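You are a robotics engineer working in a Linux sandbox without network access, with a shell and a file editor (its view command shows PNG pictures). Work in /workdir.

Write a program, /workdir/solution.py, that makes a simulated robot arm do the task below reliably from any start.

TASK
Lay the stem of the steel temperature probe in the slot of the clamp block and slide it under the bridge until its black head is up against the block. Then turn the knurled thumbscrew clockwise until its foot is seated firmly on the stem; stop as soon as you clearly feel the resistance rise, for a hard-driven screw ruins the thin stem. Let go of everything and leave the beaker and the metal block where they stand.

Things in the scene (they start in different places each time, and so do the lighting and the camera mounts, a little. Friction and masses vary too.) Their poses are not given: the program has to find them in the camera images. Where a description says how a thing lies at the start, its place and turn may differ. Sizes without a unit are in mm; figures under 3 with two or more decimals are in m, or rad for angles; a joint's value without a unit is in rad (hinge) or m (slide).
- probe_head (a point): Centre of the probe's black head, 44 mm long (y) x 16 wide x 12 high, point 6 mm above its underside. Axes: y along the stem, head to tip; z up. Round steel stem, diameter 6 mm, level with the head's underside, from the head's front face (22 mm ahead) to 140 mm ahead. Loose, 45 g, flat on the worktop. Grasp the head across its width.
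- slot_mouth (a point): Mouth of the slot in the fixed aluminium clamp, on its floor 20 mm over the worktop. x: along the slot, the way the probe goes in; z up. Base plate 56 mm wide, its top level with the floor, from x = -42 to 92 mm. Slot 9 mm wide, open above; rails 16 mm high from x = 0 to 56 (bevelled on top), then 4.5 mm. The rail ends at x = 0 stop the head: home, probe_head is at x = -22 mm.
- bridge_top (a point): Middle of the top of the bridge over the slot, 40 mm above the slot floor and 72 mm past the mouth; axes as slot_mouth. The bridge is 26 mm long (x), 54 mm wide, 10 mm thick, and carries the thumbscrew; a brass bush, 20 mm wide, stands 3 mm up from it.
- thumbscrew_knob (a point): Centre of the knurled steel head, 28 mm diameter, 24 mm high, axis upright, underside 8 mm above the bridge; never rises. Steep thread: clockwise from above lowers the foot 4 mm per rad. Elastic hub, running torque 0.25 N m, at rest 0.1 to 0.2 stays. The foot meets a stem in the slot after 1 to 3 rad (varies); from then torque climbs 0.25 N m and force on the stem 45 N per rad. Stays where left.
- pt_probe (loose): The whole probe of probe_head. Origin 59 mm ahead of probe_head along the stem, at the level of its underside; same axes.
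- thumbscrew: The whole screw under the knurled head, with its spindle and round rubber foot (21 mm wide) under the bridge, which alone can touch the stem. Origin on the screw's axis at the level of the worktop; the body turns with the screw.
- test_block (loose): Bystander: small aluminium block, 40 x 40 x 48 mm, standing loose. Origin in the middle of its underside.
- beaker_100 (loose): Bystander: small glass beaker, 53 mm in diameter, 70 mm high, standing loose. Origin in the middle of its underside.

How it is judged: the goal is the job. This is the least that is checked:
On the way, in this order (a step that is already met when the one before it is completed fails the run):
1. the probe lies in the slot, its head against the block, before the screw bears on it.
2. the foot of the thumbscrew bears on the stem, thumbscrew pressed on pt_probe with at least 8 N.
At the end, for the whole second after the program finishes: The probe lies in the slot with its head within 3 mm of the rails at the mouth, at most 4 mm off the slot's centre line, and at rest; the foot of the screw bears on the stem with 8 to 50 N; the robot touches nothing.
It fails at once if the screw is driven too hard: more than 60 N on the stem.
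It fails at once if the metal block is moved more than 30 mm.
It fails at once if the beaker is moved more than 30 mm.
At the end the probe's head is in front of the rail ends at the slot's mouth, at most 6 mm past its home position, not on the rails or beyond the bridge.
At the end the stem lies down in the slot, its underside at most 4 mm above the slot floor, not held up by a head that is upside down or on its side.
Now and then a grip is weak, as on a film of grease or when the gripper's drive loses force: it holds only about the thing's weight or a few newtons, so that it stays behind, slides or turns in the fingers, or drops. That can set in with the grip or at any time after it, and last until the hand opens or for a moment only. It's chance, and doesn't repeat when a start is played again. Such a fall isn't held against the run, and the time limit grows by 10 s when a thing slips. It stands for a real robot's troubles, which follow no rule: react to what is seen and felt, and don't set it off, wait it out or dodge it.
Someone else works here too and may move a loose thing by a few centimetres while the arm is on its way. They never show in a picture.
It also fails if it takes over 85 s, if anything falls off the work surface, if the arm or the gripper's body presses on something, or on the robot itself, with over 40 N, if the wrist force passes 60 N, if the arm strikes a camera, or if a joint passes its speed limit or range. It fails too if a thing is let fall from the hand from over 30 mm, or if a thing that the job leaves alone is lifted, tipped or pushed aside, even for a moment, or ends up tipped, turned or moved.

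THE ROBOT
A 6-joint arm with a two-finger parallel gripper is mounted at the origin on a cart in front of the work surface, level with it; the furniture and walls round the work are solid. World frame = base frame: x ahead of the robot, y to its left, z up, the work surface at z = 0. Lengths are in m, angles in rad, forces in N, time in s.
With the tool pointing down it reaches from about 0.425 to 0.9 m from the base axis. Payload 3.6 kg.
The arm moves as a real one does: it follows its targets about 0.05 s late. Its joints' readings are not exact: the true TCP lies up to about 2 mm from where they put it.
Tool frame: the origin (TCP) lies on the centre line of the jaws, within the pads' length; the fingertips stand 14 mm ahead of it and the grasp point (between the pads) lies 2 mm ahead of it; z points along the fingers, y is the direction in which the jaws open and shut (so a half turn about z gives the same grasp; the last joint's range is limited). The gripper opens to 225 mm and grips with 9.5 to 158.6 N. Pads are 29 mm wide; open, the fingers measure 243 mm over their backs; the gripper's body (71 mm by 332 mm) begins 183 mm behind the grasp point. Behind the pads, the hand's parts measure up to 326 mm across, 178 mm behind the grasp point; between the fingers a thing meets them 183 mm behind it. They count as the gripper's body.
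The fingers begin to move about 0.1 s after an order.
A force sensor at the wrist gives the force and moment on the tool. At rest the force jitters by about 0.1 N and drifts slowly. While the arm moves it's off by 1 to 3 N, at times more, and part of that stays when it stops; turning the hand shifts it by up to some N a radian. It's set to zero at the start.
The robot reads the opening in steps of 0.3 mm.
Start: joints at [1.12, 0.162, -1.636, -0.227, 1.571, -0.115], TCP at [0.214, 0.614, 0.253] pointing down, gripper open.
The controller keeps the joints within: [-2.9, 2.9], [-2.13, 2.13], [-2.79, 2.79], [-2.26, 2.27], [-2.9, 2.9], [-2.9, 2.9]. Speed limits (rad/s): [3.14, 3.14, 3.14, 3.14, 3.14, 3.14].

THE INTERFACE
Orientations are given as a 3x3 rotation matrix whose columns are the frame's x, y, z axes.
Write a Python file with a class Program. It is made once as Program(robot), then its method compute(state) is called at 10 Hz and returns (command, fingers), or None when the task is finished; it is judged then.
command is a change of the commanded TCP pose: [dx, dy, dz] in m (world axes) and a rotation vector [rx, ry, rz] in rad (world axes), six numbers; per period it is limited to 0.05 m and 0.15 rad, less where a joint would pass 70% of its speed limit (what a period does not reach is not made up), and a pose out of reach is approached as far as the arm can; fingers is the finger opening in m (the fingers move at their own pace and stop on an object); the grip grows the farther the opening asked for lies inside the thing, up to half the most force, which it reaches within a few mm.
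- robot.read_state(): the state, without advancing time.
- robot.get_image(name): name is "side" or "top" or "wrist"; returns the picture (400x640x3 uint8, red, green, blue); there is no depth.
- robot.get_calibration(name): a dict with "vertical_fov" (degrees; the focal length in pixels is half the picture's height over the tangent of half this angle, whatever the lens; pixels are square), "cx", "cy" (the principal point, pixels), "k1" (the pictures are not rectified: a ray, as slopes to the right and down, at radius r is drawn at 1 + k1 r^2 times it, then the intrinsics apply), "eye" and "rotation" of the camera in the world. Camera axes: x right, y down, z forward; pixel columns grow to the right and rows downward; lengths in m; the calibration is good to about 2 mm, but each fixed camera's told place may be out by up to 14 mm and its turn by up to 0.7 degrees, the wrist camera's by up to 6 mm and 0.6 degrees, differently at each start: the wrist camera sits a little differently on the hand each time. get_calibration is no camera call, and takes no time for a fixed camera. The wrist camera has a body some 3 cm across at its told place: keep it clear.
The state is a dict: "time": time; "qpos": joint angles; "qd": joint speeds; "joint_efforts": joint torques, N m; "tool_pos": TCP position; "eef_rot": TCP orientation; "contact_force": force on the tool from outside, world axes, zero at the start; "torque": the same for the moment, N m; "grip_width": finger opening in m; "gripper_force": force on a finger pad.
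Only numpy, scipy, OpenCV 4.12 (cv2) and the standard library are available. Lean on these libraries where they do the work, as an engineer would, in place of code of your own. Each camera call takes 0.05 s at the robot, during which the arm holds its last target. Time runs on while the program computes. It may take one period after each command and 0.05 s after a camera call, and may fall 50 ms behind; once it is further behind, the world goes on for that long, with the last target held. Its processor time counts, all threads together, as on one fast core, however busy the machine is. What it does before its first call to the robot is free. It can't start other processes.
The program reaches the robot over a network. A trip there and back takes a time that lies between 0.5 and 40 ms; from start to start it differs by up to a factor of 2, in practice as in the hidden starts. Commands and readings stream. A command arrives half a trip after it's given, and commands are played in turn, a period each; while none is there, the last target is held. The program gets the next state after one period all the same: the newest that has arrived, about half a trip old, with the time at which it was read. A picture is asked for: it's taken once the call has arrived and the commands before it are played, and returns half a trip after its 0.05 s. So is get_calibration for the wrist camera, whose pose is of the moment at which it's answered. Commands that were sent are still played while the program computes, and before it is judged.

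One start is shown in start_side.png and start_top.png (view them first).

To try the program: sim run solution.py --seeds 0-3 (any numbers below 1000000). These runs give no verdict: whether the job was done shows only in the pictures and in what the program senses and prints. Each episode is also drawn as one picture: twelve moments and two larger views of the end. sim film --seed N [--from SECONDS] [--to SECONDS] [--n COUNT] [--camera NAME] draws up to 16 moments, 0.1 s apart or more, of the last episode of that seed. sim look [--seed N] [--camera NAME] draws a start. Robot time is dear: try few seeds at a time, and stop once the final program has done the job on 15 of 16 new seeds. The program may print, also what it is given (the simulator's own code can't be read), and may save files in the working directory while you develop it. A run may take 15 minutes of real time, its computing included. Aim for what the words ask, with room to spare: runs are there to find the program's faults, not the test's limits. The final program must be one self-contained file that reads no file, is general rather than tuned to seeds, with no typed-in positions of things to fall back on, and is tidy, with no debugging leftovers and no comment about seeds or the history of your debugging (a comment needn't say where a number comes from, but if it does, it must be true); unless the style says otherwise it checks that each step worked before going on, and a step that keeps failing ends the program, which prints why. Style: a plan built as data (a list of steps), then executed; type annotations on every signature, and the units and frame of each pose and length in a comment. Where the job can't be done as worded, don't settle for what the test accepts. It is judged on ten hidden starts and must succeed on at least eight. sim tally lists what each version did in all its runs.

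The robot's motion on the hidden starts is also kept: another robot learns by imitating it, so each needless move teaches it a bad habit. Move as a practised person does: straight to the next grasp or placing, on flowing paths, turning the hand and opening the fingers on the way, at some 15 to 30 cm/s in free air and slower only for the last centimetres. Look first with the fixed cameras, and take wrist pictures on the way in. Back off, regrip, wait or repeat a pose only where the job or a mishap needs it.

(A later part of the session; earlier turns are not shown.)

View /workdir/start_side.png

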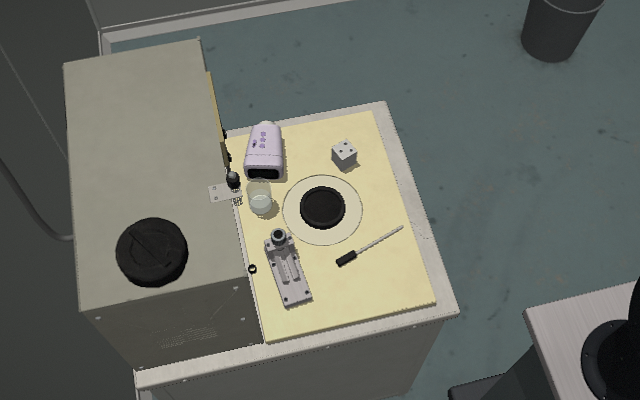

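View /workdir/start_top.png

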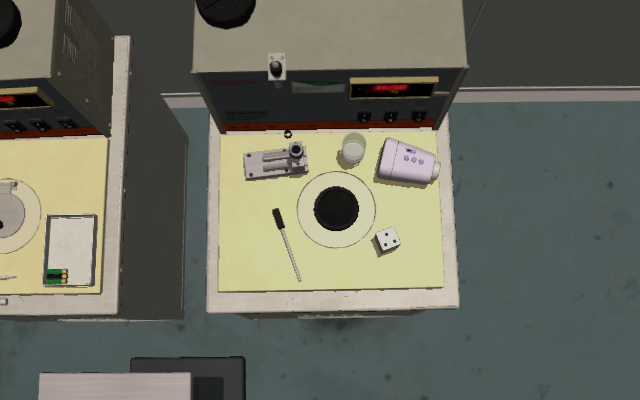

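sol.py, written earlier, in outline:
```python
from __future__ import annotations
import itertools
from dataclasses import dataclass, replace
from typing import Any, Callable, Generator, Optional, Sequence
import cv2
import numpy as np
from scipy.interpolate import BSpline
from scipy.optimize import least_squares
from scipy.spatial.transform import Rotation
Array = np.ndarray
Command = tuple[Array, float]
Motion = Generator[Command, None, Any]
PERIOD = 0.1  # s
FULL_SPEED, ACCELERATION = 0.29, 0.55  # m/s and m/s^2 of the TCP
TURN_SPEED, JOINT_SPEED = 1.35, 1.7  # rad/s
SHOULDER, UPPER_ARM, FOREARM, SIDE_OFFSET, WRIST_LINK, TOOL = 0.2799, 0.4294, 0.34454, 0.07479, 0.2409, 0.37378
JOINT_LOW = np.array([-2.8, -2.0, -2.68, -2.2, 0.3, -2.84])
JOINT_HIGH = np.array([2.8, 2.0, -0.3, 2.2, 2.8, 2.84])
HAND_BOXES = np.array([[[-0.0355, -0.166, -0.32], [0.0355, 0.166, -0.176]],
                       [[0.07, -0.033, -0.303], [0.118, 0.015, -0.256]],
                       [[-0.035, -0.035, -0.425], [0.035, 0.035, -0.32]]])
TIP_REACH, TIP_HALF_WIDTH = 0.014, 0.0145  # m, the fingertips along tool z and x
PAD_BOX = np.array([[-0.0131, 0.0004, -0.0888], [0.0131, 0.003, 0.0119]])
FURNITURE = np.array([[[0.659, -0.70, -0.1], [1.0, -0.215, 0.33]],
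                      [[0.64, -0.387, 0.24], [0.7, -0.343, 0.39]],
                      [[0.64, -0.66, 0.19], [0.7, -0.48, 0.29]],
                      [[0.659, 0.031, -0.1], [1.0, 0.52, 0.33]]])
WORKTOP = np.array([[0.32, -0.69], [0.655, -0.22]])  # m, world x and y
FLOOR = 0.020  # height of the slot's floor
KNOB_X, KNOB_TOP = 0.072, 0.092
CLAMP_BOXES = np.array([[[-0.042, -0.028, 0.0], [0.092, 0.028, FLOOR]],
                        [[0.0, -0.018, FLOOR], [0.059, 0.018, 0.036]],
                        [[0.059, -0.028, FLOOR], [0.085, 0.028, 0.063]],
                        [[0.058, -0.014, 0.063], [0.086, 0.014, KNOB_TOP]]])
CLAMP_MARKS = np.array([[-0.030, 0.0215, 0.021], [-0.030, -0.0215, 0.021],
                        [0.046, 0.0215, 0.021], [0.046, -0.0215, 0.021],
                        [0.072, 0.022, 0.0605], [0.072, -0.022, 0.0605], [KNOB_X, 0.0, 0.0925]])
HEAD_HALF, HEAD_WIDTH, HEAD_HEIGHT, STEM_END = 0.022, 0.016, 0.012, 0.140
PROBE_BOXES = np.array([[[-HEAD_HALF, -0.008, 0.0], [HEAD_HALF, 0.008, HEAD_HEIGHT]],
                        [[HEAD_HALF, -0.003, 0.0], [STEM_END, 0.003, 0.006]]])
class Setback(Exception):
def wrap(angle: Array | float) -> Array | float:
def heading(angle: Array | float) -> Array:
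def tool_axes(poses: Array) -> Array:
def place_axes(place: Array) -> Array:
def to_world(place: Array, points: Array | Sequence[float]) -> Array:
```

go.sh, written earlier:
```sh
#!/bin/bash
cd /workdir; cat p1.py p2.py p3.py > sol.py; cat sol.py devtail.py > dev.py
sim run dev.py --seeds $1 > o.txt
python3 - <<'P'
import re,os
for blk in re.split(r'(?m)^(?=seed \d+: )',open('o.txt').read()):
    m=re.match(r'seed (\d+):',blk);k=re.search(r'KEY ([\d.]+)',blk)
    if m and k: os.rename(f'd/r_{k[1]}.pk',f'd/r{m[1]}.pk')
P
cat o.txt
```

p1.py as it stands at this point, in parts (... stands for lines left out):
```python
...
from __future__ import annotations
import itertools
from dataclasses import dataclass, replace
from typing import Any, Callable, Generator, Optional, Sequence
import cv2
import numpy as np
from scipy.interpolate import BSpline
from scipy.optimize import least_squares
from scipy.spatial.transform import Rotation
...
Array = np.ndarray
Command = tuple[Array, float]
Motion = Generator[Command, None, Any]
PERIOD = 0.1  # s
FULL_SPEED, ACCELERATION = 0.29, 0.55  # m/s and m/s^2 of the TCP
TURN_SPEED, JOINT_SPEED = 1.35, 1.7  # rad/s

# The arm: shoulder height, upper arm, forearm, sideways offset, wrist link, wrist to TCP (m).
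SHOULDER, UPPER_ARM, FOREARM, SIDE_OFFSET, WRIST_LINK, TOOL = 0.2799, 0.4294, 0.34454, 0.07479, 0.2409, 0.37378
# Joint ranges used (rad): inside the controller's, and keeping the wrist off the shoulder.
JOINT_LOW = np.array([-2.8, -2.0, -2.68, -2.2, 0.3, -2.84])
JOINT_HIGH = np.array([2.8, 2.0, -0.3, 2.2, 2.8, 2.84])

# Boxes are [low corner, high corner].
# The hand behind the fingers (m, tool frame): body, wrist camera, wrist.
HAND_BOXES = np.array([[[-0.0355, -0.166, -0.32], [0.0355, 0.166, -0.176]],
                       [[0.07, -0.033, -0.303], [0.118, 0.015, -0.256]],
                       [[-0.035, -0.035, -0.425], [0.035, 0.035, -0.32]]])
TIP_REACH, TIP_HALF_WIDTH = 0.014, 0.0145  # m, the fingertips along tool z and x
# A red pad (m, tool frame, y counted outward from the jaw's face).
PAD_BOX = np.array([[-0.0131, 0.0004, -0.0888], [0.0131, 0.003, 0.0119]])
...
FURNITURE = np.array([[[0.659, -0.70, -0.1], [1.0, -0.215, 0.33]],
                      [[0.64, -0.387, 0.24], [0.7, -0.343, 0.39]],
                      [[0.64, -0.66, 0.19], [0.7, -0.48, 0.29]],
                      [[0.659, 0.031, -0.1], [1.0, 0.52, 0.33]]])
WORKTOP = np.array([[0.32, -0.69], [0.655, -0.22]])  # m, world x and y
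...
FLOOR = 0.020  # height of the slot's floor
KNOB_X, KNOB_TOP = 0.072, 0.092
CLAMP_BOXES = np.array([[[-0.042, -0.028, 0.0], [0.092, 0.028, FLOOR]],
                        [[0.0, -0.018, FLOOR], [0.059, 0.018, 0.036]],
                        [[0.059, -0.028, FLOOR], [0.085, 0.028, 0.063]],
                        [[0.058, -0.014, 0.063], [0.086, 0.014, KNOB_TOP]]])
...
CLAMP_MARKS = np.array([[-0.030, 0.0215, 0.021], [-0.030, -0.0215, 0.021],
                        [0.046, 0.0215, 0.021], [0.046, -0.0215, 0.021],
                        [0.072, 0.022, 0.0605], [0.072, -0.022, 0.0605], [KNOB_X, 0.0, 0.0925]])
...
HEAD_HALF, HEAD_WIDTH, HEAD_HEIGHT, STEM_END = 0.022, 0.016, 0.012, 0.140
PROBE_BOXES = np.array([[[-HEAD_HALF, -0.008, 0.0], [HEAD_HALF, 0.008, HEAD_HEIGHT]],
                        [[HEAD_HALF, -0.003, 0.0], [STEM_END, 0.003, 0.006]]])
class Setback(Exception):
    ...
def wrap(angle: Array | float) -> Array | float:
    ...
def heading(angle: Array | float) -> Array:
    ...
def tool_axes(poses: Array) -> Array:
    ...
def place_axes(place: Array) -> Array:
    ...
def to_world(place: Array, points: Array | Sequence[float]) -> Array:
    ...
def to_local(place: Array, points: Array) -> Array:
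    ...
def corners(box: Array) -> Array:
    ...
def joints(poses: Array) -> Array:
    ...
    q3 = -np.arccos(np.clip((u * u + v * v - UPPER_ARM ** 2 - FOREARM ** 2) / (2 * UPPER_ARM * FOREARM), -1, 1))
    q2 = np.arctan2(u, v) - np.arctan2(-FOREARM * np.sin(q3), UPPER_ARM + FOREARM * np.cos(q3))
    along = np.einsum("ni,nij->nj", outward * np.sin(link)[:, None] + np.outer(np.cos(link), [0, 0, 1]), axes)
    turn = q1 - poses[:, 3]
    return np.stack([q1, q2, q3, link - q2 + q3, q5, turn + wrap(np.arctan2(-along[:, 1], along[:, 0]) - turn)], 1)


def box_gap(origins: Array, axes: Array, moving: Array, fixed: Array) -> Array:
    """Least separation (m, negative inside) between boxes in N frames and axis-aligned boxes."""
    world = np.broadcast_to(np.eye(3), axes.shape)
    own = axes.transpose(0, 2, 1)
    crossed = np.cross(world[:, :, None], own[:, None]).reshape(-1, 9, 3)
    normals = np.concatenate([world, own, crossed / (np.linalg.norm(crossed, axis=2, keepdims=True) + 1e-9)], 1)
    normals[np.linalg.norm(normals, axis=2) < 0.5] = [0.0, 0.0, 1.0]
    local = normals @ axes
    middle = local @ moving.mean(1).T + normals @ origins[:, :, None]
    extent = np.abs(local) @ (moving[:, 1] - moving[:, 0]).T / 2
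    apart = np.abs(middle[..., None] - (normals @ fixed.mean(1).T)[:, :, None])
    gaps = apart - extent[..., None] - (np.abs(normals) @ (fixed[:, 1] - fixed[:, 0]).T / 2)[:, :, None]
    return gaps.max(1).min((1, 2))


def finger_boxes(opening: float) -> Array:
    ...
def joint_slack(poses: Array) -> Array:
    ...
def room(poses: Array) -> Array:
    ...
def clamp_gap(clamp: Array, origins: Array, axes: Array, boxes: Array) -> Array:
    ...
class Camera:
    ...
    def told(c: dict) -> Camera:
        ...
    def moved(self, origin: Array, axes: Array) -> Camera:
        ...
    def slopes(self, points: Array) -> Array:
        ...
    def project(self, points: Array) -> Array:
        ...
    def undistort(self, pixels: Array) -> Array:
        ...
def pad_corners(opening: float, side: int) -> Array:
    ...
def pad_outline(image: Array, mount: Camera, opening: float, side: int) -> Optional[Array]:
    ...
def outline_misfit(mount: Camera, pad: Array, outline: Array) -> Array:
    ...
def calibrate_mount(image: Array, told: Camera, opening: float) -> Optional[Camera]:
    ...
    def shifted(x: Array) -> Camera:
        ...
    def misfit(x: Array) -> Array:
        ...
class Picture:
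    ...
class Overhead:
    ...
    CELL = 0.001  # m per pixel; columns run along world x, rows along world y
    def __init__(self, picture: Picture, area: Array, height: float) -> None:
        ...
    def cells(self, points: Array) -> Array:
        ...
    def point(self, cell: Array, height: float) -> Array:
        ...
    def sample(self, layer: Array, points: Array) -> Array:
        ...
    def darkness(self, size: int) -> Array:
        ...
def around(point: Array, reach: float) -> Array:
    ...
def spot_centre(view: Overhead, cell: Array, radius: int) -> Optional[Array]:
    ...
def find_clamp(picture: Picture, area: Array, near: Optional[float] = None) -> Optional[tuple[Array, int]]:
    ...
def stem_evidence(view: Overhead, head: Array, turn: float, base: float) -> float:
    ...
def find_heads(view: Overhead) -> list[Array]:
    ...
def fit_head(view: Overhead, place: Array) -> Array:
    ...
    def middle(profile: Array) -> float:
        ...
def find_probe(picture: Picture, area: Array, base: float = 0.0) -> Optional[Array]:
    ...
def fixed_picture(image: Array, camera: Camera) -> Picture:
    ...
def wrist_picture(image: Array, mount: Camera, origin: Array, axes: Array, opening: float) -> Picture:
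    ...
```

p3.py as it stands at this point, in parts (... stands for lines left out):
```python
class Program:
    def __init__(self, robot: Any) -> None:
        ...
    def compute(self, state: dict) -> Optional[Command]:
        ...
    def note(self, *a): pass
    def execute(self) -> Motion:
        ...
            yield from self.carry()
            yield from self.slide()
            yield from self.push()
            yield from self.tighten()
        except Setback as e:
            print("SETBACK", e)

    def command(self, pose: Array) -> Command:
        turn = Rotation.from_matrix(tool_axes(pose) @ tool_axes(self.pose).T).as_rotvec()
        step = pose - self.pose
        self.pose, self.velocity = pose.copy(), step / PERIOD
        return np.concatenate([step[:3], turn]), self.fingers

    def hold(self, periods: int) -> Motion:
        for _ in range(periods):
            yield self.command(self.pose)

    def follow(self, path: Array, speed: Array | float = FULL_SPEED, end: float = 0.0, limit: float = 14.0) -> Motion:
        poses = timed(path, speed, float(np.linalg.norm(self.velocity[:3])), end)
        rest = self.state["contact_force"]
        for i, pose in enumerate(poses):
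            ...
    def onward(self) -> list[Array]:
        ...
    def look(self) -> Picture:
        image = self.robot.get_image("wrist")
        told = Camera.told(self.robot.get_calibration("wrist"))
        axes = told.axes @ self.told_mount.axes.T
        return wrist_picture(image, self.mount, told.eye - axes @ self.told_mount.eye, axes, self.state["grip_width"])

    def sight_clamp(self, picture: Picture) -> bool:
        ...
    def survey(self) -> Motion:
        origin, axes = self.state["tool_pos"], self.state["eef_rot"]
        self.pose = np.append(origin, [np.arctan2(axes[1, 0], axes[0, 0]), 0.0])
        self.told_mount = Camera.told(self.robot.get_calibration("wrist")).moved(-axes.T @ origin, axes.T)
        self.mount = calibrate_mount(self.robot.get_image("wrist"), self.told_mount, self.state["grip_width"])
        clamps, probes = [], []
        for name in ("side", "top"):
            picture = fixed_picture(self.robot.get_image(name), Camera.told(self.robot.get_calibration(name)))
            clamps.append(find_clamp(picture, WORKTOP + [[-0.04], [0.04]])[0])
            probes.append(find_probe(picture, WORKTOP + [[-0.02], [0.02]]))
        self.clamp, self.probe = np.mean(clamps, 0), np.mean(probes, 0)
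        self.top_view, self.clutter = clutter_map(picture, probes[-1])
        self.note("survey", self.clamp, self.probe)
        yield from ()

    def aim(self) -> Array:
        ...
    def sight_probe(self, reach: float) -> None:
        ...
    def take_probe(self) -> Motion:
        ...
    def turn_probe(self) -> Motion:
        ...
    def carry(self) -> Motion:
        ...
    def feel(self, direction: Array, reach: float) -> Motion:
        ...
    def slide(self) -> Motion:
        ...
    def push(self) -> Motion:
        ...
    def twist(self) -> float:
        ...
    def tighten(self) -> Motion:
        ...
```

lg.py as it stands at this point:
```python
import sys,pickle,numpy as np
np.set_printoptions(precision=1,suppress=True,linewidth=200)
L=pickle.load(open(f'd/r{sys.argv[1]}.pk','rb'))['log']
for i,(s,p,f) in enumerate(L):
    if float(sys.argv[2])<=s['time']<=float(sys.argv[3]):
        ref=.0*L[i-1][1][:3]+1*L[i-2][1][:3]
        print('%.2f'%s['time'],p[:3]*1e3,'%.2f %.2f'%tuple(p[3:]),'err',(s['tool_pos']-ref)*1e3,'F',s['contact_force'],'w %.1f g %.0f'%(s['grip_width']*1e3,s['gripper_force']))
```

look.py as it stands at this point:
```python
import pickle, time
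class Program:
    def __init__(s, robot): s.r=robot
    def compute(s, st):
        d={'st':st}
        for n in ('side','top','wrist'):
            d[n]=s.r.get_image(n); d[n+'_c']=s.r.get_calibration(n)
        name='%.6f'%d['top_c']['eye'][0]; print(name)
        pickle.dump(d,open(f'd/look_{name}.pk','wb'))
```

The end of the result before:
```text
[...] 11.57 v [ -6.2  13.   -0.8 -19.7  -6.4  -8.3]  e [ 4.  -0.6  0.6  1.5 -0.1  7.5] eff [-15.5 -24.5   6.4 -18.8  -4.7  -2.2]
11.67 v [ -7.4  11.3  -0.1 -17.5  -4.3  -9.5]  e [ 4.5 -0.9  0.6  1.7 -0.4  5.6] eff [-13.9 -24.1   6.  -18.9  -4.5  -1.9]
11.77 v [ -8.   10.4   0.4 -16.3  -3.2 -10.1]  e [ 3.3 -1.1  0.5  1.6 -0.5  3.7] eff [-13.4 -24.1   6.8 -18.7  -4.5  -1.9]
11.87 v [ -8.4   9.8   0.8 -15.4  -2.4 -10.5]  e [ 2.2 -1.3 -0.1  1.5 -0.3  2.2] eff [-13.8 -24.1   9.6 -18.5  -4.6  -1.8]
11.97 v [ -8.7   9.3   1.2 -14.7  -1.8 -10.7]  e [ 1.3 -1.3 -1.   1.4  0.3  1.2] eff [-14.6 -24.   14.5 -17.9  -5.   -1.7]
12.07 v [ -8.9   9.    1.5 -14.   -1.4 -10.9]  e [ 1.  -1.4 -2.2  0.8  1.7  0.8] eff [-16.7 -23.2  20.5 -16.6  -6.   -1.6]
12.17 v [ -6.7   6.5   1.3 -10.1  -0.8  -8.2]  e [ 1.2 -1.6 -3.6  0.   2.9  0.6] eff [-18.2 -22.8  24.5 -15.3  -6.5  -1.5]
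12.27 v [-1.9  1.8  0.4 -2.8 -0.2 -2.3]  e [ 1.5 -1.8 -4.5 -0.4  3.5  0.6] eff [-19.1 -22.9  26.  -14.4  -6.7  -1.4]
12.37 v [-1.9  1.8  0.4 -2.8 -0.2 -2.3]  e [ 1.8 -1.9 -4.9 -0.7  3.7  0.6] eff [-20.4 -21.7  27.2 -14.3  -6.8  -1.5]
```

```bash
cd /workdir; python3 - <<'E'
s=open('p1.py').read()
s=s.replace('''def box_gap(''','''def tool_frame(q: Array) -> tuple[Array, Array]:
    """TCP (m, world) and tool axes at joint angles q."""
    outward, sideways, up = heading(q[0]), heading(q[0] + np.pi / 2), np.array([0.0, 0.0, 1.0])
    link = q[1] - q[2] + q[3]
    upper, fore, along, across = (outward * np.sin(a) + up * np.cos(a) for a in (q[1], q[1] - q[2], link, link + np.pi / 2))
    z = across * np.sin(q[4]) - sideways * np.cos(q[4])
    x = along * np.cos(q[5]) + np.cross(z, along) * np.sin(q[5])
    origin = SHOULDER * up + UPPER_ARM * upper + FOREARM * fore + SIDE_OFFSET * sideways + WRIST_LINK * along + TOOL * z
    return origin, np.stack([x, np.cross(z, x), z], 1)


def box_gap(''',1)
s=s.replace('''
# Boxes are''','''# How far each joint's target must lead it to overcome its friction (rad).
FRICTION_LEAD = np.array([0.0024, 0.0037, 0.0040, 0.0035, 0.0025, 0.0040])

# Boxes are''')
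open('p1.py','w').write(s)
s=open('p3.py').read()
a=s.index("    def command");b=s.index("    def hold")
s=s[:a]+'''    def command(self, pose: Array) -> Command:
        before, after = joints(np.array([self.pose, pose]))
        self.lead = np.clip(self.lead + 8 * (after - before), -FRICTION_LEAD, FRICTION_LEAD)
        origin, axes = tool_frame(after + self.lead)
        change = np.concatenate([origin - self.sent[0], Rotation.from_matrix(axes @ self.sent[1].T).as_rotvec()])
        self.pose, self.velocity, self.sent = pose.copy(), (pose - self.pose) / PERIOD, (origin, axes)
        return change, self.fingers

'''+s[b:]
s=s.replace('''        return wrist_picture(image, self.mount, told.eye - axes @ self.told_mount.eye, axes, self.state["grip_width"])''','''        origin = told.eye - axes @ self.told_mount.eye
        # The picture was taken about a third of the way from the last state to this answer.
        back = Rotation.from_matrix(self.state["eef_rot"] @ axes.T).as_rotvec()
        origin, axes = origin + 0.7 * (self.state["tool_pos"] - origin), Rotation.from_rotvec(0.7 * back).as_matrix() @ axes
        return wrist_picture(image, self.mount, origin, axes, self.state["grip_width"])''')
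s=s.replace("        self.told_mount = Cam","        self.sent, self.lead = (origin, axes), np.zeros(6)\n        self.told_mount = Cam")
open('p3.py','w').write(s)
E
sed -i 's/^PRE=True/PRE=False/' devtail.py
sed -i 's/ref=.0\*L\[i-1\]\[1\]\[:3\]+1\*L/ref=.37*L[i-1][1][:3]+.63*L/' lg.py
./go.sh 3; python3 lg.py 3 4.5 18
```

```text
seed 3: ran (8.67 s, 0.08 s of it while the program computed)
  peaks (forces smoothed over 0.04 s; joint_speed as a share of its limit): {'wrist_N': 34.32, 'joint_speed': 0.23}; upsets: ['pt_probe was moved 25 mm at 3.6 s']
  printed:
    0.0 survey [ 0.5624 -0.3039 -1.538 ] [ 0.3912 -0.4033  1.0206]
    0.0 aim 0.0 36.0 True
    4.9 clamp (array([ 0.5606, -0.2966, -1.5351]), 5)
    4.9 probe [ 0.3776 -0.3737  1.0219]
    4.9 aim 0.0 34.0 True
    5.8 clamp (array([ 0.5611, -0.2973, -1.533 ]), 5)
    5.8 probe [ 0.3779 -0.3744  1.0275]
    5.8 aim 0.0 34.0 True
    6.9 grip 0.014357000000000002 79.34265632000253 [ 0.0004  0.0021 -0.0018]
    SETBACK the hand ran into something
    KEY 0.229505
seed 3 drawn, picture: /workdir/pics/film_55_3.png
1 run
4.58 [ 389.4 -405.5  132.9] 1.02 0.62 err [-0.4 -0.8  1.3] F [0.3 0.1 1.2] w 109.9 g 0
4.68 [ 384.5 -414.1  121.7] 1.02 0.63 err [-0.5 -0.8  1.3] F [-0.1 -1.1  0.9] w 109.9 g 0
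4.78 [ 383.9 -415.2  110.9] 1.02 0.63 err [-0.7 -0.5  1.2] F [-0.6 -2.3  1. ] w 109.9 g 0
4.88 [ 383.2 -415.8   99.6] 1.02 0.63 err [-0.7 -1.5  1.3] F [-0.5 -1.9  1.7] w 109.9 g 0
5.07 [ 382.  -414.2   89.2] 1.02 0.63 err [-0.2 -1.4  0. ] F [ 1.5 -1.5  3.8] w 109.9 g 0
5.17 [ 380.5 -409.6   84.3] 1.02 0.62 err [-1.1 -0.4 -1.4] F [-0.2 -0.8 -0.9] w 103.7 g 0
5.27 [ 378.2 -401.4   79. ] 1.02 0.61 err [-1.8  0.3 -2.3] F [-0.9 -3.1 -3. ] w 91.1 g 0
5.37 [ 375.3 -392.1   73. ] 1.02 0.60 err [-1.4  0.6 -2.1] F [ 1.  -1.1  1.3] w 77.6 g 0
5.47 [ 373.3 -385.8   67.9] 1.02 0.60 err [-1.6  0.6 -2.3] F [-0.6 -0.3 -0.3] w 64.2 g 0
5.57 [ 372.4 -382.9   58.5] 1.02 0.59 err [-1.8  0.9 -2.4] F [0.2 0.3 0.1] w 50.7 g 0
5.67 [ 372.3 -382.5   51.7] 1.02 0.59 err [-1.7  0.7 -2.1] F [-0.4  0.9  3. ] w 41.6 g 0
5.77 [ 372.2 -382.2   43.9] 1.02 0.59 err [-1.8  1.1 -2.5] F [-0.7  0.8 -0.5] w 40.1 g 0
5.94 [ 372.2 -382.3   38.2] 1.02 0.59 err [-0.9  1.1 -1.9] F [ 0.5 -0.3  2.6] w 40.1 g 0
6.04 [ 372.5 -383.    34.6] 1.03 0.59 err [-0.6  2.1 -2.3] F [-0.2 -0.3  0.2] w 40.1 g 0
6.14 [ 372.5 -383.1   30.9] 1.03 0.59 err [-0.7  2.8 -2.8] F [-0.2 -0.3 -0.4] w 40.1 g 0
6.24 [ 372.6 -383.2   27.4] 1.03 0.59 err [-0.4  2.7 -2.7] F [-0.4 -0.2  0.7] w 40.1 g 0
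6.34 [ 372.6 -383.2   23.8] 1.03 0.59 err [-0.3  2.9 -2.7] F [-0.2 -0.   0.1] w 40.1 g 0
6.44 [ 372.6 -383.2   21.7] 1.03 0.59 err [-0.3  3.  -2.7] F [ 0.1 -0.2  0.1] w 40.1 g 0
6.54 [ 372.6 -383.2   21.7] 1.03 0.59 err [-0.4  3.2 -2.7] F [-0.7  0.2  1.9] w 40.1 g 1
6.64 [ 372.6 -383.2   21.7] 1.03 0.59 err [-0.2  3.  -2.1] F [-9.9  9.5 34.2] w 39.8 g 17
6.74 [ 372.6 -383.2   21.7] 1.03 0.59 err [ 0.4  2.3 -1.8] F [ 3.1  0.2 16.3] w 33.7 g 8
6.84 [ 372.6 -383.2   21.7] 1.03 0.59 err [ 0.4  2.1 -1.7] F [ 0.9 -0.8 15. ] w 21.1 g 7
6.94 [ 372.6 -383.2   24.9] 1.03 0.59 err [ 0.4  2.1 -1.8] F [ 0.9 -0.7 15.3] w 14.4 g 79
7.04 [ 372.7 -383.1   30. ] 1.03 0.59 err [ 0.3  2.2 -2.7] F [ 1.6 -3.2  4.3] w 14.1 g 79
7.14 [ 372.7 -383.1   30. ] 1.03 0.59 err [-0.5  3.3 -2.6] F [ 0.4  0.4 -1.9] w 14.1 g 79
```

```bash
cd /workdir; cat > fit.py <<'E'
from sol import *
import pickle
np.set_printoptions(precision=2,suppress=True,linewidth=220)
def T(yaw,pitch=0,roll=0): return Rotation.from_euler('z',yaw).as_matrix()@np.diag([1.,-1,-1])@Rotation.from_euler('yx',[pitch,roll]).as_matrix()
# commands of the exploration runs are replayed through their own scripts
import importlib,feas,os
def replay(name):
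    log=pickle.load(open(f'd/{name}.pk','rb'))[0]
    src=open(name+'.py').read().replace('pickle.dump','(lambda *a:0)').replace("open('d/","str('d/").replace(",'wb')",")").replace('print(','(lambda *a:0)(');ns={};exec(src,ns)
    class R:
        def get_image(s,n):return 0
        def get_calibration(s,n):return 0
    P=ns['Program'](R());Q=[]
    for st in log: P.compute(st);Q.append(feas.ik(P.p,P.R))
    return np.array([s['time'] for s in log]),np.array(Q),np.array([s['qpos'] for s in log])
D=[replay('ex1')]
t,Q,q=replay('ex2');n=np.argmax(t>20);D.append((t[:n],Q[:n],q[:n]))
def sim(x,t,Q,mode):
    f,lag,tau,gate,soft=x[:6]*1e-3,x[6],x[7],x[8],x[9]
    tt=np.arange(0,t[-1],.02);kt=np.ravel([t,np.minimum(t+.1,np.r_[t[1:],99]-1e-6)],'F');kq=np.stack([np.vstack([Q[:1],Q[:-1]]),Q],1).reshape(-1,6)
    c=np.column_stack([np.interp(tt-lag,kt,k) for k in kq.T]);v=np.abs(np.gradient(c,axis=0))/.02
    g=1/(1+np.exp(np.clip(((v.max(1) if mode==0 else np.linalg.norm(v,axis=1))-gate)/soft,-30,30)))
    y=Q[0].copy();I=np.zeros(6);o=[]
    for ci,gi in zip(c,g):
        y=np.clip(y,ci+I-f,ci+I+f);I+=gi*(ci-y)*.02/tau;o.append(y)
    o=np.array(o);return np.column_stack([np.interp(t,tt,k) for k in o.T])
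for mode in(0,1):
    r=lambda x:np.concatenate([(sim(x,t,Q,mode)-q).ravel() for t,Q,q in D])*1e3
    o=least_squares(r,[2.6,4,4.4,3.9,2.8,4.5,.063,.2,.4,.05],loss='soft_l1',x_scale=[1]*6+[.01,.1,.1,.02],max_nfev=20);print(mode,o.x.round(3).tolist(),o.fun.reshape(-1,6).std(0))
E
python3 fit.py
```

```text
0 [3.675, 4.744, 5.985, 4.602, 4.342, 7.844, 0.061, 0.357, 0.401, 0.069] [ 0.9   1.06  1.15  1.65  1.01 19.56]
1 [3.703, 4.601, 5.865, 4.544, 4.223, 7.33, 0.061, 0.373, 0.541, 0.001] [ 0.87  1.1   1.15  1.65  0.95 19.59]
```

```bash
cd /workdir; sed -i 's/t>20/t>15.9/; s/kt=np.ravel(\[t,np.minimum(t+.1,np.r_\[t\[1:\],99\]-1e-6)\]/e=np.r_[t[1:],t[-1]+.1];kt=np.ravel([np.maximum(e-.1,t)+1e-6,e]/' fit.py; sed -i "s/^def sim/D.append(replay('ex3'));D[-1]=tuple(a[:68] for a in D[-1])\ndef sim/" fit.py; python3 fit.py
```

```text
0 [2.896, 3.955, 5.486, 4.637, 3.3, 4.951, 0.06, 0.214, 0.282, 0.032] [0.82 0.95 0.82 0.63 0.77 0.8 ]
1 [3.053, 3.747, 5.599, 4.726, 3.395, 5.014, 0.06, 0.227, 0.45, 0.058] [0.87 1.22 1.12 0.84 0.69 0.92]
```

```bash
cd /workdir; python3 - <<'E'
s=open('p1.py').read()
s=s.replace('''# How far each joint's target must lead it to overcome its friction (rad).
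FRICTION_LEAD = np.array([0.0024, 0.0037, 0.0040, 0.0035, 0.0025, 0.0040])
''','''# How far each joint's target must lead it to overcome its friction (rad). The servos take that
# lead over with a time constant (s), but only while every joint is slower than a speed (rad/s).
FRICTION_LEAD = np.array([0.0026, 0.0036, 0.0048, 0.0041, 0.0030, 0.0045])
TAKE_OVER_TIME, TAKE_OVER_SPEED = 0.21, 0.28
''')
open('p1.py','w').write(s)
s=open('p3.py').read()
s=s.replace('''        self.lead = np.clip(self.lead + 8 * (after - before), -FRICTION_LEAD, FRICTION_LEAD)
''','''        friction = np.clip(self.friction + 8 * (after - before), -FRICTION_LEAD, FRICTION_LEAD)
        slow = np.clip(0.5 + (TAKE_OVER_SPEED - np.abs(after - before).max() / PERIOD) / 0.15, 0, 1)
        self.lead = self.lead * np.exp(-slow * PERIOD / TAKE_OVER_TIME) + friction - self.friction
        self.friction = friction
''').replace("self.sent, self.lead = (origin, axes), np.zeros(6)","self.sent, self.lead, self.friction = (origin, axes), np.zeros(6), np.zeros(6)")
open('p3.py','w').write(s)
E
./go.sh 3; python3 lg.py 3 4.5 18
```

```text
seed 3: ran (25.19 s, 0.08 s of it while the program computed)
  peaks (forces smoothed over 0.04 s; joint_speed as a share of its limit): {'wrist_N': 12.94, 'joint_speed': 0.53}; upsets: ['pt_probe was moved 25 mm at 3.6 s']
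  printed:
    0.0 survey [ 0.5624 -0.3039 -1.538 ] [ 0.3912 -0.4033  1.0206]
    0.0 aim 0.0 36.0 True
    4.9 clamp (array([ 0.5605, -0.2964, -1.5366]), 5)
    4.9 probe [ 0.3776 -0.3735  1.021 ]
    4.9 aim 0.0 34.0 True
    5.8 clamp (array([ 0.5611, -0.2974, -1.533 ]), 5)
    5.8 probe [ 0.3779 -0.3745  1.0288]
    5.8 aim 0.0 34.0 True
    6.9 grip 0.014064 79.29287108767312 [0.     0.0005 0.0002]
    10.1 clamp (array([ 0.5613, -0.2965, -1.5392]), 7)
    10.1 slide True 0.023584204755052962
    13.2 felt True [-0.0195  0.      0.022 ]
    15.9 clamp (array([ 0.5608, -0.2969, -1.5361]), 6)
    15.9 head [array([-0.0228,  0.001 ,  0.    ])]
    17.3 turn 0.02 -0.110 [ 8.7 -8.7 -2.9] [0.4 0.3 0.1] 0.027249000000000002 79.28743600845337
    17.4 turn 0.06 0.054 [ 1.8 -2.8 -1.9] [0.2 0.2 0.3] 0.027249000000000002 79.26124334335327
    17.5 turn 0.12 -0.039 [  4.9  -3.7 -10.6] [0.5 0.1 0.1] 0.027249000000000002 79.27053093910217
    17.6 turn 0.18 -0.010 [-2.3 -1.3 -1.9] [0.6 0.1 0.1] 0.027249000000000002 79.2732560634613
    17.7 turn 0.24 0.181 [-4.3  0.1  1.5] [0.4 0.2 0.2] 0.027249000000000002 79.25881147384644
    17.8 turn 0.30 0.073 [-0.6 -4.1 -7.9] [0.5 0.1 0.1] 0.027249000000000002 79.26522016525269
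    17.9 turn 0.36 0.154 [-1.9 -1.5 -2.7] [0.4 0.1 0.2] 0.027249000000000002 79.25376176834106
    18.0 turn 0.42 0.153 [ 1.5 -2.3 -7.6] [0.4 0.1 0.2] 0.027249000000000002 79.25942659378052
    18.1 turn 0.48 0.113 [ 2.5 -2.3 -7.3] [0.5 0.  0.1] 0.027249000000000002 79.26403999328613
    18.2 turn 0.54 0.081 [-0.3 -1.5 -4.7] [ 0.5 -0.   0.1] 0.027249000000000002 79.26710844039917
    18.3 turn 0.60 0.071 [-0.2 -2.  -3.6] [ 0.6 -0.   0.1] 0.027249000000000002 79.26854252815247
    18.4 turn 0.66 0.083 [-1.  -0.3 -2.5] [ 0.6 -0.   0. ] 0.027249000000000002 79.26780223846436
    18.5 turn 0.72 0.065 [-2.  -1.4 -2.1] [ 0.6 -0.1  0. ] 0.027249000000000002 79.26559925079346
    18.6 turn 0.78 0.074 [-1.  -1.1 -1.8] [ 0.6 -0.  -0. ] 0.027249000000000002 79.26545262336731
    18.7 turn 0.84 0.095 [-0.9 -1.  -2.1] [ 0.6 -0.1 -0. ] 0.027249000000000002 79.26576375961304
    18.8 turn 0.90 0.095 [-1.7 -1.1 -2.5] [ 0.6 -0.1 -0. ] 0.027249000000000002 79.26611065864563
    18.9 turn 0.96 0.075 [-1.2 -1.3 -1.9] [ 0.6 -0.1 -0.1] 0.027249000000000002 79.26934719085693
    19.0 turn 1.02 0.094 [-0.8 -1.5 -1.9] [ 0.6 -0.1 -0.1] 0.027249000000000002 79.2698621749878
    19.1 turn 1.08 0.085 [-1.1 -1.5 -1.6] [ 0.6 -0.1 -0.1] 0.027249000000000002 79.26957607269287
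    19.2 turn 1.14 0.096 [-1.6 -1.9 -1.8] [ 0.6 -0.1 -0.2] 0.027249000000000002 79.27036643028259
    19.3 turn 1.20 0.098 [-1.5 -1.9 -1.2] [ 0.6 -0.1 -0.2] 0.027249000000000002 79.2701768875122
    19.4 turn 1.26 0.106 [-1.1 -1.9 -1.2] [ 0.6 -0.2 -0.2] 0.027249000000000002 79.26895380020142
    19.5 turn 1.32 0.096 [-1.3 -2.  -1.2] [ 0.5 -0.1 -0.2] 0.027249000000000002 79.26738381385803
    19.6 turn 1.38 0.063 [-0.3 -2.7 -1.5] [ 0.8 -0.4 -0.3] 0.027249000000000002 79.27378535270691
    19.7 turn 1.44 0.068 [-5.4  1.7  1.1] [ 0.7 -0.3 -0.2] 0.027249000000000002 79.26937222480774
    19.8 turn 1.50 0.087 [-3.2  0.3 -6.7] [ 0.7 -0.4 -0.4] 0.027249000000000002 79.27927136421204
    19.9 turn 1.55 0.098 [-3.5  0.   4.8] [ 0.6 -0.3 -0.3] 0.027249000000000002 79.27372097969055
    20.0 turn 1.56 0.095 [-3.1 -0.5  1.5] [ 0.6 -0.2 -0.4] 0.027249000000000002 79.28271174430847
    22.6 turn 1.58 0.037 [ 2.2 -2.  -1. ] [ 0.1  0.3 -0. ] 0.027249000000000002 79.2983078956604
    22.7 turn 1.62 0.255 [ 3.6 -0.1  0.8] [-0.1  0.4  0.1] 0.027249000000000002 79.29344773292542
    KEY 0.229505
seed 3 drawn, picture: /workdir/pics/film_56_3.png
1 run
4.58 [ 389.4 -405.5  132.9] 1.02 0.62 err [-0.4 -0.8  1.1] F [0.3 0.  1.2] w 109.9 g 0
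4.68 [ 384.5 -414.1  121.7] 1.02 0.63 err [-0.6 -0.9  1.1] F [-0.1 -1.1  0.9] w 109.9 g 0
4.78 [ 383.9 -415.2  110.9] 1.02 0.63 err [-0.7 -0.3  1.1] F [-1.3 -0.8  0.6] w 109.9 g 0
4.88 [ 383.2 -415.7   99.6] 1.02 0.63 err [-0.2 -1.5  1.3] F [ 0.1 -3.2  2.6] w 109.9 g 0
5.07 [ 382.  -414.2   89.2] 1.02 0.63 err [-0.2  0.3 -0.4] F [ 2.2 -1.   3.8] w 109.9 g 0
5.17 [ 380.5 -409.5   84.3] 1.02 0.62 err [-0.1  0.7 -0.8] F [ 0.2 -0.9 -0.5] w 103.7 g 0
5.27 [ 378.1 -401.2   79. ] 1.02 0.61 err [-0.7  1.3 -1.4] F [-0.8 -2.9 -2.9] w 91.1 g 0
5.37 [ 375.2 -391.9   73. ] 1.02 0.60 err [ 0.1  1.4 -0.8] F [ 1.1 -1.3  1.5] w 77.6 g 0
5.47 [ 373.2 -385.6   67.9] 1.02 0.60 err [-0.1  1.3 -1. ] F [-0.6 -0.4 -0.3] w 64.2 g 0
5.57 [ 372.3 -382.6   58.5] 1.02 0.59 err [-0.4  1.5 -1.2] F [0.2 0.4 0.1] w 50.7 g 0
5.67 [ 372.2 -382.3   51.7] 1.02 0.59 err [-0.4  1.2 -1. ] F [-0.5  0.9  3. ] w 41.6 g 0
5.77 [ 372.1 -382.    43.8] 1.02 0.59 err [-0.6  1.3 -1.1] F [-0.5  1.  -0.7] w 40.1 g 0
5.94 [ 372.2 -382.2   38.2] 1.02 0.59 err [0.1 0.2 0.2] F [ 0.5 -0.2  2.5] w 40.1 g 0
6.04 [ 372.4 -383.    34.7] 1.03 0.59 err [0.1 0.5 0.1] F [-0.4 -0.2  0.2] w 40.1 g 0
6.14 [ 372.5 -383.2   31. ] 1.03 0.59 err [0.2 0.3 0.2] F [ 0.2 -1.2  0.5] w 40.1 g 0
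6.24 [ 372.5 -383.3   27.4] 1.03 0.59 err [ 0.5 -0.3  0.6] F [ 0.1 -2.1  1.7] w 40.1 g 0
6.34 [ 372.6 -383.3   23.8] 1.03 0.59 err [-0.   1.4 -0.2] F [-0.6  1.2 -1.1] w 40.1 g 0
6.44 [ 372.6 -383.3   21.7] 1.03 0.59 err [0.3 0.5 0.3] F [ 0.1 -0.4  0.4] w 40.1 g 0
6.54 [ 372.6 -383.3   21.7] 1.03 0.59 err [0.3 0.4 0.4] F [-0.3  0.  -0.2] w 40.1 g 0
6.64 [ 372.6 -383.3   21.7] 1.03 0.59 err [0.  0.5 0.2] F [-0.3  0.2 -0.1] w 40.1 g 0
6.74 [ 372.6 -383.3   21.7] 1.03 0.59 err [0.  0.5 0.2] F [-0.3 -0.   0.2] w 33.7 g 0
6.84 [ 372.6 -383.3   21.7] 1.03 0.59 err [0.  0.4 0.3] F [-0.3 -0.1  0.1] w 21.1 g 0
6.94 [ 372.6 -383.3   24.9] 1.03 0.59 err [0.  0.5 0.2] F [-0.1 -0.1  0.5] w 14.1 g 79
7.04 [ 372.6 -383.2   30. ] 1.03 0.59 err [-0.1  0.6 -0.5] F [-0.5  0.6 -3.7] w 14.1 g 79
7.14 [ 372.9 -382.9   39.9] 1.02 0.59 err [ 0.2 -0.1  0.9] F [ 0.9 -0.8 -0.1] w 14.1 g 79
7.24 [ 373.5 -382.3   50.3] 1.02 0.59 err [-0.4  0.9  0.1] F [ 0.3  0.7 -2.9] w 14.1 g 79
7.34 [ 374.8 -381.1   63.1] 1.00 0.59 err [0.5 0.3 1.1] F [ 0.2 -0.9  0.1] w 14.1 g 79
7.53 [ 377.9 -378.    80.7] 0.97 0.58 err [ 0.5 -0.2  1.8] F [ 0.2 -0.6 -4.2] w 14.1 g 79
7.62 [ 384.  -371.9   98.8] 0.90 0.56 err [ 0.9 -1.   2.4] F [ 0.9 -2.8  0.3] w 14.1 g 79
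7.72 [ 391.4 -364.6  109.8] 0.82 0.53 err [0.3 1.  1.8] F [-1.2 -0.  -2.6] w 14.1 g 79
7.83 [ 400.2 -355.8  116.2] 0.73 0.50 err [ 1.3 -0.9  2.9] F [-0.2 -3.3  2.6] w 14.1 g 79
7.92 [ 410.2 -345.7  118.7] 0.62 0.47 err [ 1.3 -1.   3. ] F [-1.1 -1.3  1.5] w 14.1 g 79
8.03 [ 420.1 -335.4  120.4] 0.51 0.44 err [ 2.1 -0.5  3.1] F [-0.1 -0.7  1.5] w 14.1 g 79
8.12 [ 429.8 -324.9  122. ] 0.41 0.42 err [ 1.4 -0.4  2.5] F [ 0.1 -1.3  0.6] w 14.1 g 79
8.22 [ 439.4 -314.1  123.6] 0.30 0.39 err [ 1.4 -0.   2.3] F [-0.6 -0.3  0. ] w 14.1 g 79
8.32 [ 449.  -302.9  125. ] 0.20 0.37 err [1.4 0.2 2.2] F [ 0.4 -0.8  0.4] w 14.1 g 79
8.43 [ 458.6 -291.2  126.4] 0.10 0.35 err [1.3 0.4 2. ] F [ 0.1 -2.  -0.7] w 14.1 g 79
8.53 [ 468.2 -279.   127.7] -0.00 0.33 err [1.4 0.3 2.5] F [ 0.7 -0.7  0.9] w 14.1 g 79
8.62 [ 477.7 -266.9  128.9] -0.11 0.32 err [1.3 0.6 2.1] F [ 0.2 -0.4 -0.3] w 14.1 g 79
8.72 [ 486.6 -256.3  129.8] -0.22 0.31 err [1.5 0.6 2.5] F [ 1.  -0.4 -1.1] w 14.1 g 79
8.82 [ 494.9 -247.   130.4] -0.34 0.31 err [1.5 0.6 2.6] F [-1.  -0.1 -0.6] w 14.1 g 79
8.93 [ 502.8 -239.   130.8] -0.45 0.31 err [1.7 0.5 2.8] F [ 1.3 -1.3  0.4] w 14.1 g 79
9.03 [ 510.1 -231.9  131.1] -0.58 0.31 err [1.1 1.1 2. ] F [ 0.6  0.7 -1.6] w 14.1 g 79
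9.12 [ 517.  -225.9  131.1] -0.70 0.32 err [1.6 0.6 2.7] F [ 0.7 -1.1 -0.4] w 14.1 g 79
9.22 [ 523.6 -220.7  131. ] -0.82 0.32 err [1.5 0.7 2.5] F [-0.1 -0.  -0.7] w 14.1 g 79
9.32 [ 529.7 -216.3  130.8] -0.95 0.34 err [2.  0.5 3.3] F [-0.7 -2.   1.5] w 14.1 g 79
9.43 [ 535.7 -212.3  130.2] -1.08 0.35 err [1.5 0.8 2.5] F [-1.5 -0.5 -0.6] w 14.1 g 79
9.53 [ 541.7 -208.2  128.9] -1.20 0.36 err [1.4 0.9 2.4] F [-0.5 -1.3  0.6] w 14.1 g 79
9.62 [ 547.1 -204.6  126.8] -1.32 0.37 err [1.4 0.9 2.4] F [-0.7 -0.7  0.5] w 14.1 g 79
9.72 [ 551.4 -201.7  123.9] -1.41 0.38 err [1.5 1.  2.3] F [-0.3 -0.7 -0.3] w 14.1 g 79
9.82 [ 554.6 -199.5  120. ] -1.48 0.39 err [1.5 1.1 2.4] F [ 0.  -0.4 -0.1] w 14.1 g 79
9.93 [ 556.8 -198.1  114.8] -1.52 0.39 err [1.5 1.2 2.4] F [ 0.8 -0.4  0.4] w 14.1 g 79
10.03 [ 557.4 -197.7  109.3] -1.53 0.39 err [1.5 1.1 2.5] F [-0.3  0.4 -0.4] w 14.1 g 79
10.12 [ 557.5 -198.   103.4] -1.53 0.40 err [1.5 1.2 2.7] F [0.4 0.4 0.5] w 14.1 g 79
10.31 [ 557.6 -198.4   97.5] -1.53 0.41 err [ 3.3 -0.4  3.8] F [ 2.  -2.   4.8] w 14.1 g 79
10.41 [ 557.7 -198.7   91.5] -1.54 0.42 err [-0.   0.3  0.4] F [-1.5 -0.2 -2.6] w 14.1 g 79
10.51 [ 557.8 -199.    85.6] -1.54 0.43 err [-0.4  0.3 -0.4] F [-0.7 -0.1  0. ] w 14.1 g 79
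10.61 [ 557.9 -199.4   79.6] -1.54 0.44 err [-0.6  0.4 -0.7] F [-0.4 -1.  -0.7] w 14.1 g 79
10.71 [ 558.1 -199.7   73.7] -1.54 0.44 err [-0.7  0.4 -0.8] F [ 0.2 -0.2 -0.6] w 14.1 g 79
10.81 [ 558.2 -200.7   67.8] -1.54 0.46 err [-0.7  0.4 -0.7] F [-0.6  0.2 -0.6] w 14.1 g 79
10.91 [ 558.3 -202.8   62.3] -1.54 0.47 err [-0.6  0.3 -0.5] F [-0.3 -0.6 -0.1] w 14.1 g 79
11.01 [ 558.4 -206.5   58.2] -1.54 0.50 err [-0.5  0.3 -0.4] F [ 0.2 -0.1 -0.4] w 14.1 g 79
11.11 [ 558.6 -210.5   54.5] -1.54 0.52 err [-0.6  0.3 -0.5] F [-0.5 -0.2 -0.6] w 14.1 g 79
11.21 [ 558.7 -214.5   50.9] -1.54 0.54 err [-0.6  0.3 -0.4] F [ 0.1  0.1 -0. ] w 14.1 g 79
11.31 [ 558.9 -220.1   48.9] -1.54 0.56 err [-0.6  0.3 -0.4] F [-0.2  0.1 -0.9] w 14.1 g 79
11.41 [ 559.1 -225.9   47.7] -1.54 0.56 err [-0.8  0.2 -0.6] F [-0.1  2.1 -1.1] w 14.1 g 79
11.51 [ 559.2 -231.8   46.8] -1.54 0.57 err [-0.5 -0.  -0.2] F [-0.4 -0.  -0.7] w 14.1 g 79
11.61 [ 559.4 -237.7   46. ] -1.54 0.57 err [0.1 0.6 0.2] F [-0.   0.2 -0.5] w 14.1 g 79
11.71 [ 559.6 -243.6   45.4] -1.54 0.58 err [-0.   0.5  0.2] F [-0.4  0.3 -0.1] w 14.1 g 79
11.81 [ 559.8 -249.6   44.8] -1.54 0.58 err [-0.4  0.3  0.1] F [-2.3  0.3 -2.3] w 14.1 g 79
11.91 [ 560.  -255.5   44.3] -1.54 0.58 err [ 1.  -0.2  1.1] F [ 0.9 -0.7  0.6] w 14.1 g 79
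12.01 [ 560.1 -259.9   44. ] -1.54 0.59 err [ 0.5 -0.2  0.8] F [-0.1 -0.3 -1.2] w 14.1 g 79
12.11 [ 560.2 -261.1   43.9] -1.54 0.59 err [ 0.3 -0.2  0.7] F [-0.3 -0.6 -0. ] w 14.1 g 79
12.21 [ 560.2 -262.4   43.8] -1.54 0.59 err [ 0.2 -0.2  0.7] F [-0.5 -0.8 -0. ] w 14.1 g 79
12.31 [ 560.2 -262.9   43.8] -1.54 0.59 err [ 0.2 -0.   0.6] F [-0.3 -0.2 -0.2] w 14.1 g 79
12.41 [ 560.2 -263.4   43.8] -1.54 0.59 err [0.3 0.1 0.6] F [-0.1 -0.6 -0.3] w 14.1 g 79
12.51 [ 560.3 -263.9   43.8] -1.54 0.59 err [0.2 0.1 0.7] F [-0.5 -0.2 -0.3] w 14.1 g 79
12.61 [ 560.3 -264.4   43.8] -1.54 0.59 err [0.2 0.1 0.7] F [-0.3 -0.1 -0.5] w 14.1 g 79
12.71 [ 560.3 -264.9   43.8] -1.54 0.59 err [0.2 0.1 0.7] F [-0.3 -0.1 -0.5] w 14.1 g 79
12.81 [ 560.3 -265.4   43.8] -1.54 0.59 err [0.1 0.1 0.7] F [-0.4 -0.6 -0. ] w 14.1 g 79
12.91 [ 560.3 -265.9   43.8] -1.54 0.59 err [0.2 0.4 0.4] F [-0.1  0.1 -0.5] w 14.1 g 79
13.01 [ 560.3 -266.4   43.8] -1.54 0.59 err [0.2 0.4 0.4] F [-0.4  0.4 -0. ] w 14.1 g 79
13.11 [ 560.4 -266.9   43.8] -1.54 0.59 err [0.3 0.8 0.2] F [-0.8  3.5  0.1] w 14.1 g 79
13.21 [ 560.4 -266.9   43.8] -1.54 0.59 err [ 0.4  1.3 -0.1] F [-1.2  6.8  0.7] w 14.1 g 79
13.31 [ 560.4 -266.9   43.8] -1.54 0.59 err [ 0.4  1.6 -0.2] F [-1.3  7.7  0.9] w 14.1 g 79
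13.41 [ 560.3 -265.6   46.7] -1.54 0.59 err [ 0.4  1.2 -0. ] F [-0.  -1.3  0.4] w 20.2 g 0
13.51 [ 560.3 -262.8   53.4] -1.54 0.59 err [ 0.4  0.7 -0.4] F [-1.  -1.8 -1.5] w 27.0 g 0
13.61 [ 560.3 -258.2   65.5] -1.53 0.59 err [-0.2  0.5  0.3] F [-0.5 -0.7 -1.6] w 27.8 g 0
13.71 [ 560.6 -253.6   82. ] -1.49 0.58 err [-0.2 -0.3  0.8] F [ 1.9 -1.2 -0.6] w 28.1 g 0
13.81 [ 561.3 -252.4   95. ] -1.43 0.58 err [-1.2 -0.3  0.8] F [-1.3 -1.4 -1. ] w 28.1 g 0
13.91 [ 562.2 -253.8  103. ] -1.36 0.57 err [-1.1 -0.   0.7] F [ 0.7  1.5 -1.5] w 28.1 g 0
14.01 [ 563.4 -257.4  109. ] -1.28 0.57 err [-0.3 -0.8  2.1] F [-0.7 -0.4  2.5] w 28.1 g 0
14.11 [ 565.  -263.7  112.7] -1.18 0.56 err [-0.4 -0.3  1.4] F [-1.9  0.9  0.2] w 34.3 g 0
14.21 [ 566.5 -271.4  115. ] -1.06 0.55 err [-0.3 -0.2  1.1] F [-0.6  0.  -0.3] w 44.0 g 0
14.31 [ 567.8 -279.1  117.3] -0.94 0.54 err [-0.2 -0.3  1.5] F [0.8 0.6 0.3] w 45.7 g 0
14.41 [ 568.6 -286.9  119.6] -0.82 0.54 err [-0.4 -0.4  1.4] F [ 0.2 -0.3  0.4] w 46.0 g 0
14.51 [ 569.  -294.7  121.8] -0.70 0.53 err [-0.5 -0.4  1.2] F [-0.5  0.4  0.1] w 46.0 g 0
14.61 [ 568.9 -302.3  123.9] -0.58 0.53 err [-0.4 -0.5  1.8] F [-0.4 -1.2  1.2] w 46.0 g 0
14.71 [ 568.5 -309.9  126. ] -0.46 0.53 err [-0.6 -0.5  1.1] F [-0.7  0.  -1.2] w 46.0 g 0
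14.81 [ 567.7 -317.3  128.1] -0.34 0.53 err [-1.3  0.1 -0.3] F [-1.4  0.8 -1.5] w 46.0 g 0
14.91 [ 566.6 -324.6  130. ] -0.21 0.53 err [-0.3 -0.7  0.6] F [ 0.1 -1.1  0.7] w 46.0 g 0
15.01 [ 565.3 -331.8  132. ] -0.09 0.53 err [-0.5 -0.6  0.2] F [-0.6 -1.  -0.2] w 46.0 g 0
15.11 [ 563.8 -338.8  133.9] 0.02 0.53 err [-0.6 -0.5  0. ] F [0.7 0.4 1.2] w 46.0 g 0
15.21 [ 562.1 -345.7  135.7] 0.14 0.53 err [-0.6 -0.4 -0.1] F [-0.7  0.1  0.3] w 46.0 g 0
15.31 [ 560.2 -352.5  137.6] 0.26 0.54 err [-0.7 -0.4 -0.2] F [-0.4 -0.6  0.1] w 46.0 g 0
15.41 [ 558.2 -358.9  139.2] 0.37 0.54 err [-0.8 -0.3 -0.3] F [ 0.8  0.7 -0.2] w 46.0 g 0
15.51 [ 556.8 -364.1  138.8] 0.47 0.54 err [-0.8 -0.2 -0.3] F [ 1.2 -0.5  0. ] w 46.0 g 0
15.61 [ 556.2 -367.9  135.9] 0.55 0.54 err [-1.  -0.  -0.2] F [-0.7  0.3  0.7] w 46.0 g 0
15.71 [ 556.3 -370.2  131.5] 0.61 0.55 err [-1.   0.   0.1] F [ 0.9 -0.8  0.3] w 46.0 g 0
15.81 [ 556.7 -371.2  127.2] 0.64 0.55 err [-0.9  0.   0.7] F [ 0.2 -0.6  0.1] w 46.0 g 0
15.91 [ 557.1 -371.9  123.4] 0.67 0.55 err [-1.   0.2  0.8] F [ 0.2 -0.6 -0.2] w 46.0 g 0
16.09 [ 558.  -372.4  117.3] 0.70 0.55 err [-1.   0.6  0.2] F [-0.7  0.3  0.9] w 46.0 g 0
16.19 [ 559.5 -371.8  110.5] 0.71 0.55 err [-1.2  0.7 -0.3] F [-1.2 -1.9  0.3] w 46.0 g 0
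16.29 [ 560.9 -370.8  103.8] 0.72 0.55 err [-0.7  0.4 -0. ] F [ 0.3 -1.3  2.1] w 46.0 g 0
16.39 [ 562.1 -369.8   97. ] 0.72 0.55 err [-0.6 -0.6  0.3] F [ 0.6 -2.4  2.6] w 46.0 g 0
16.49 [ 563.  -369.1   91.1] 0.72 0.55 err [-1.2  0.4 -0.8] F [-0.6  0.4 -1.3] w 46.0 g 0
16.59 [ 563.3 -368.8   89. ] 0.72 0.55 err [-0.6 -0.  -0.3] F [-0.   0.1  0.6] w 46.0 g 0
16.69 [ 563.3 -368.8   89. ] 0.72 0.55 err [-0.6  0.2 -0.4] F [-0.2 -0.3 -0.7] w 46.0 g 0
16.79 [ 563.3 -368.8   89. ] 0.72 0.55 err [-0.5  0.3 -0.3] F [-0.1  0.  -0.2] w 46.0 g 0
16.89 [ 563.3 -368.8   89. ] 0.72 0.55 err [-0.1  0.4 -0. ] F [-0.3 -0.   0. ] w 46.0 g 0
16.99 [ 563.3 -368.8   89. ] 0.72 0.55 err [-0.1  0.5 -0. ] F [-0.  -0.1  0.2] w 46.0 g 0
17.09 [ 563.3 -368.8   89. ] 0.72 0.55 err [-0.1  0.5  0. ] F [ 0.1 -0.1 -0.1] w 39.6 g 0
17.19 [ 563.5 -369.    88.9] 0.70 0.55 err [0.1 0.4 0.2] F [ 8.4 -8.7 -2.9] w 27.2 g 55
17.29 [ 563.5 -369.1   88.9] 0.66 0.55 err [0.4 0.3 0.1] F [ 1.6 -2.8 -1.8] w 27.2 g 79
17.39 [ 563.6 -369.1   88.7] 0.60 0.55 err [0.  0.4 0.3] F [  4.7  -3.8 -10.6] w 27.2 g 79
17.49 [ 563.5 -369.2   88.7] 0.54 0.55 err [0.3 0.4 0.3] F [-2.6 -1.3 -1.8] w 27.2 g 79
17.59 [ 563.5 -369.2   88.7] 0.48 0.55 err [0.3 0.4 0.4] F [-4.6  0.   1.5] w 27.2 g 79
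17.69 [ 563.5 -369.3   88.5] 0.42 0.55 err [0.2 0.5 0.6] F [-0.8 -4.1 -7.9] w 27.2 g 79
17.79 [ 563.4 -369.3   88.5] 0.36 0.55 err [0.4 0.5 0.5] F [-2.1 -1.5 -2.6] w 27.2 g 79
17.89 [ 563.4 -369.3   88.3] 0.30 0.55 err [0.2 0.5 0.7] F [ 1.2 -2.4 -7.6] w 27.2 g 79
17.99 [ 563.5 -369.4   88.2] 0.24 0.55 err [0.2 0.5 0.7] F [ 2.3 -2.4 -7.3] w 27.2 g 79
```

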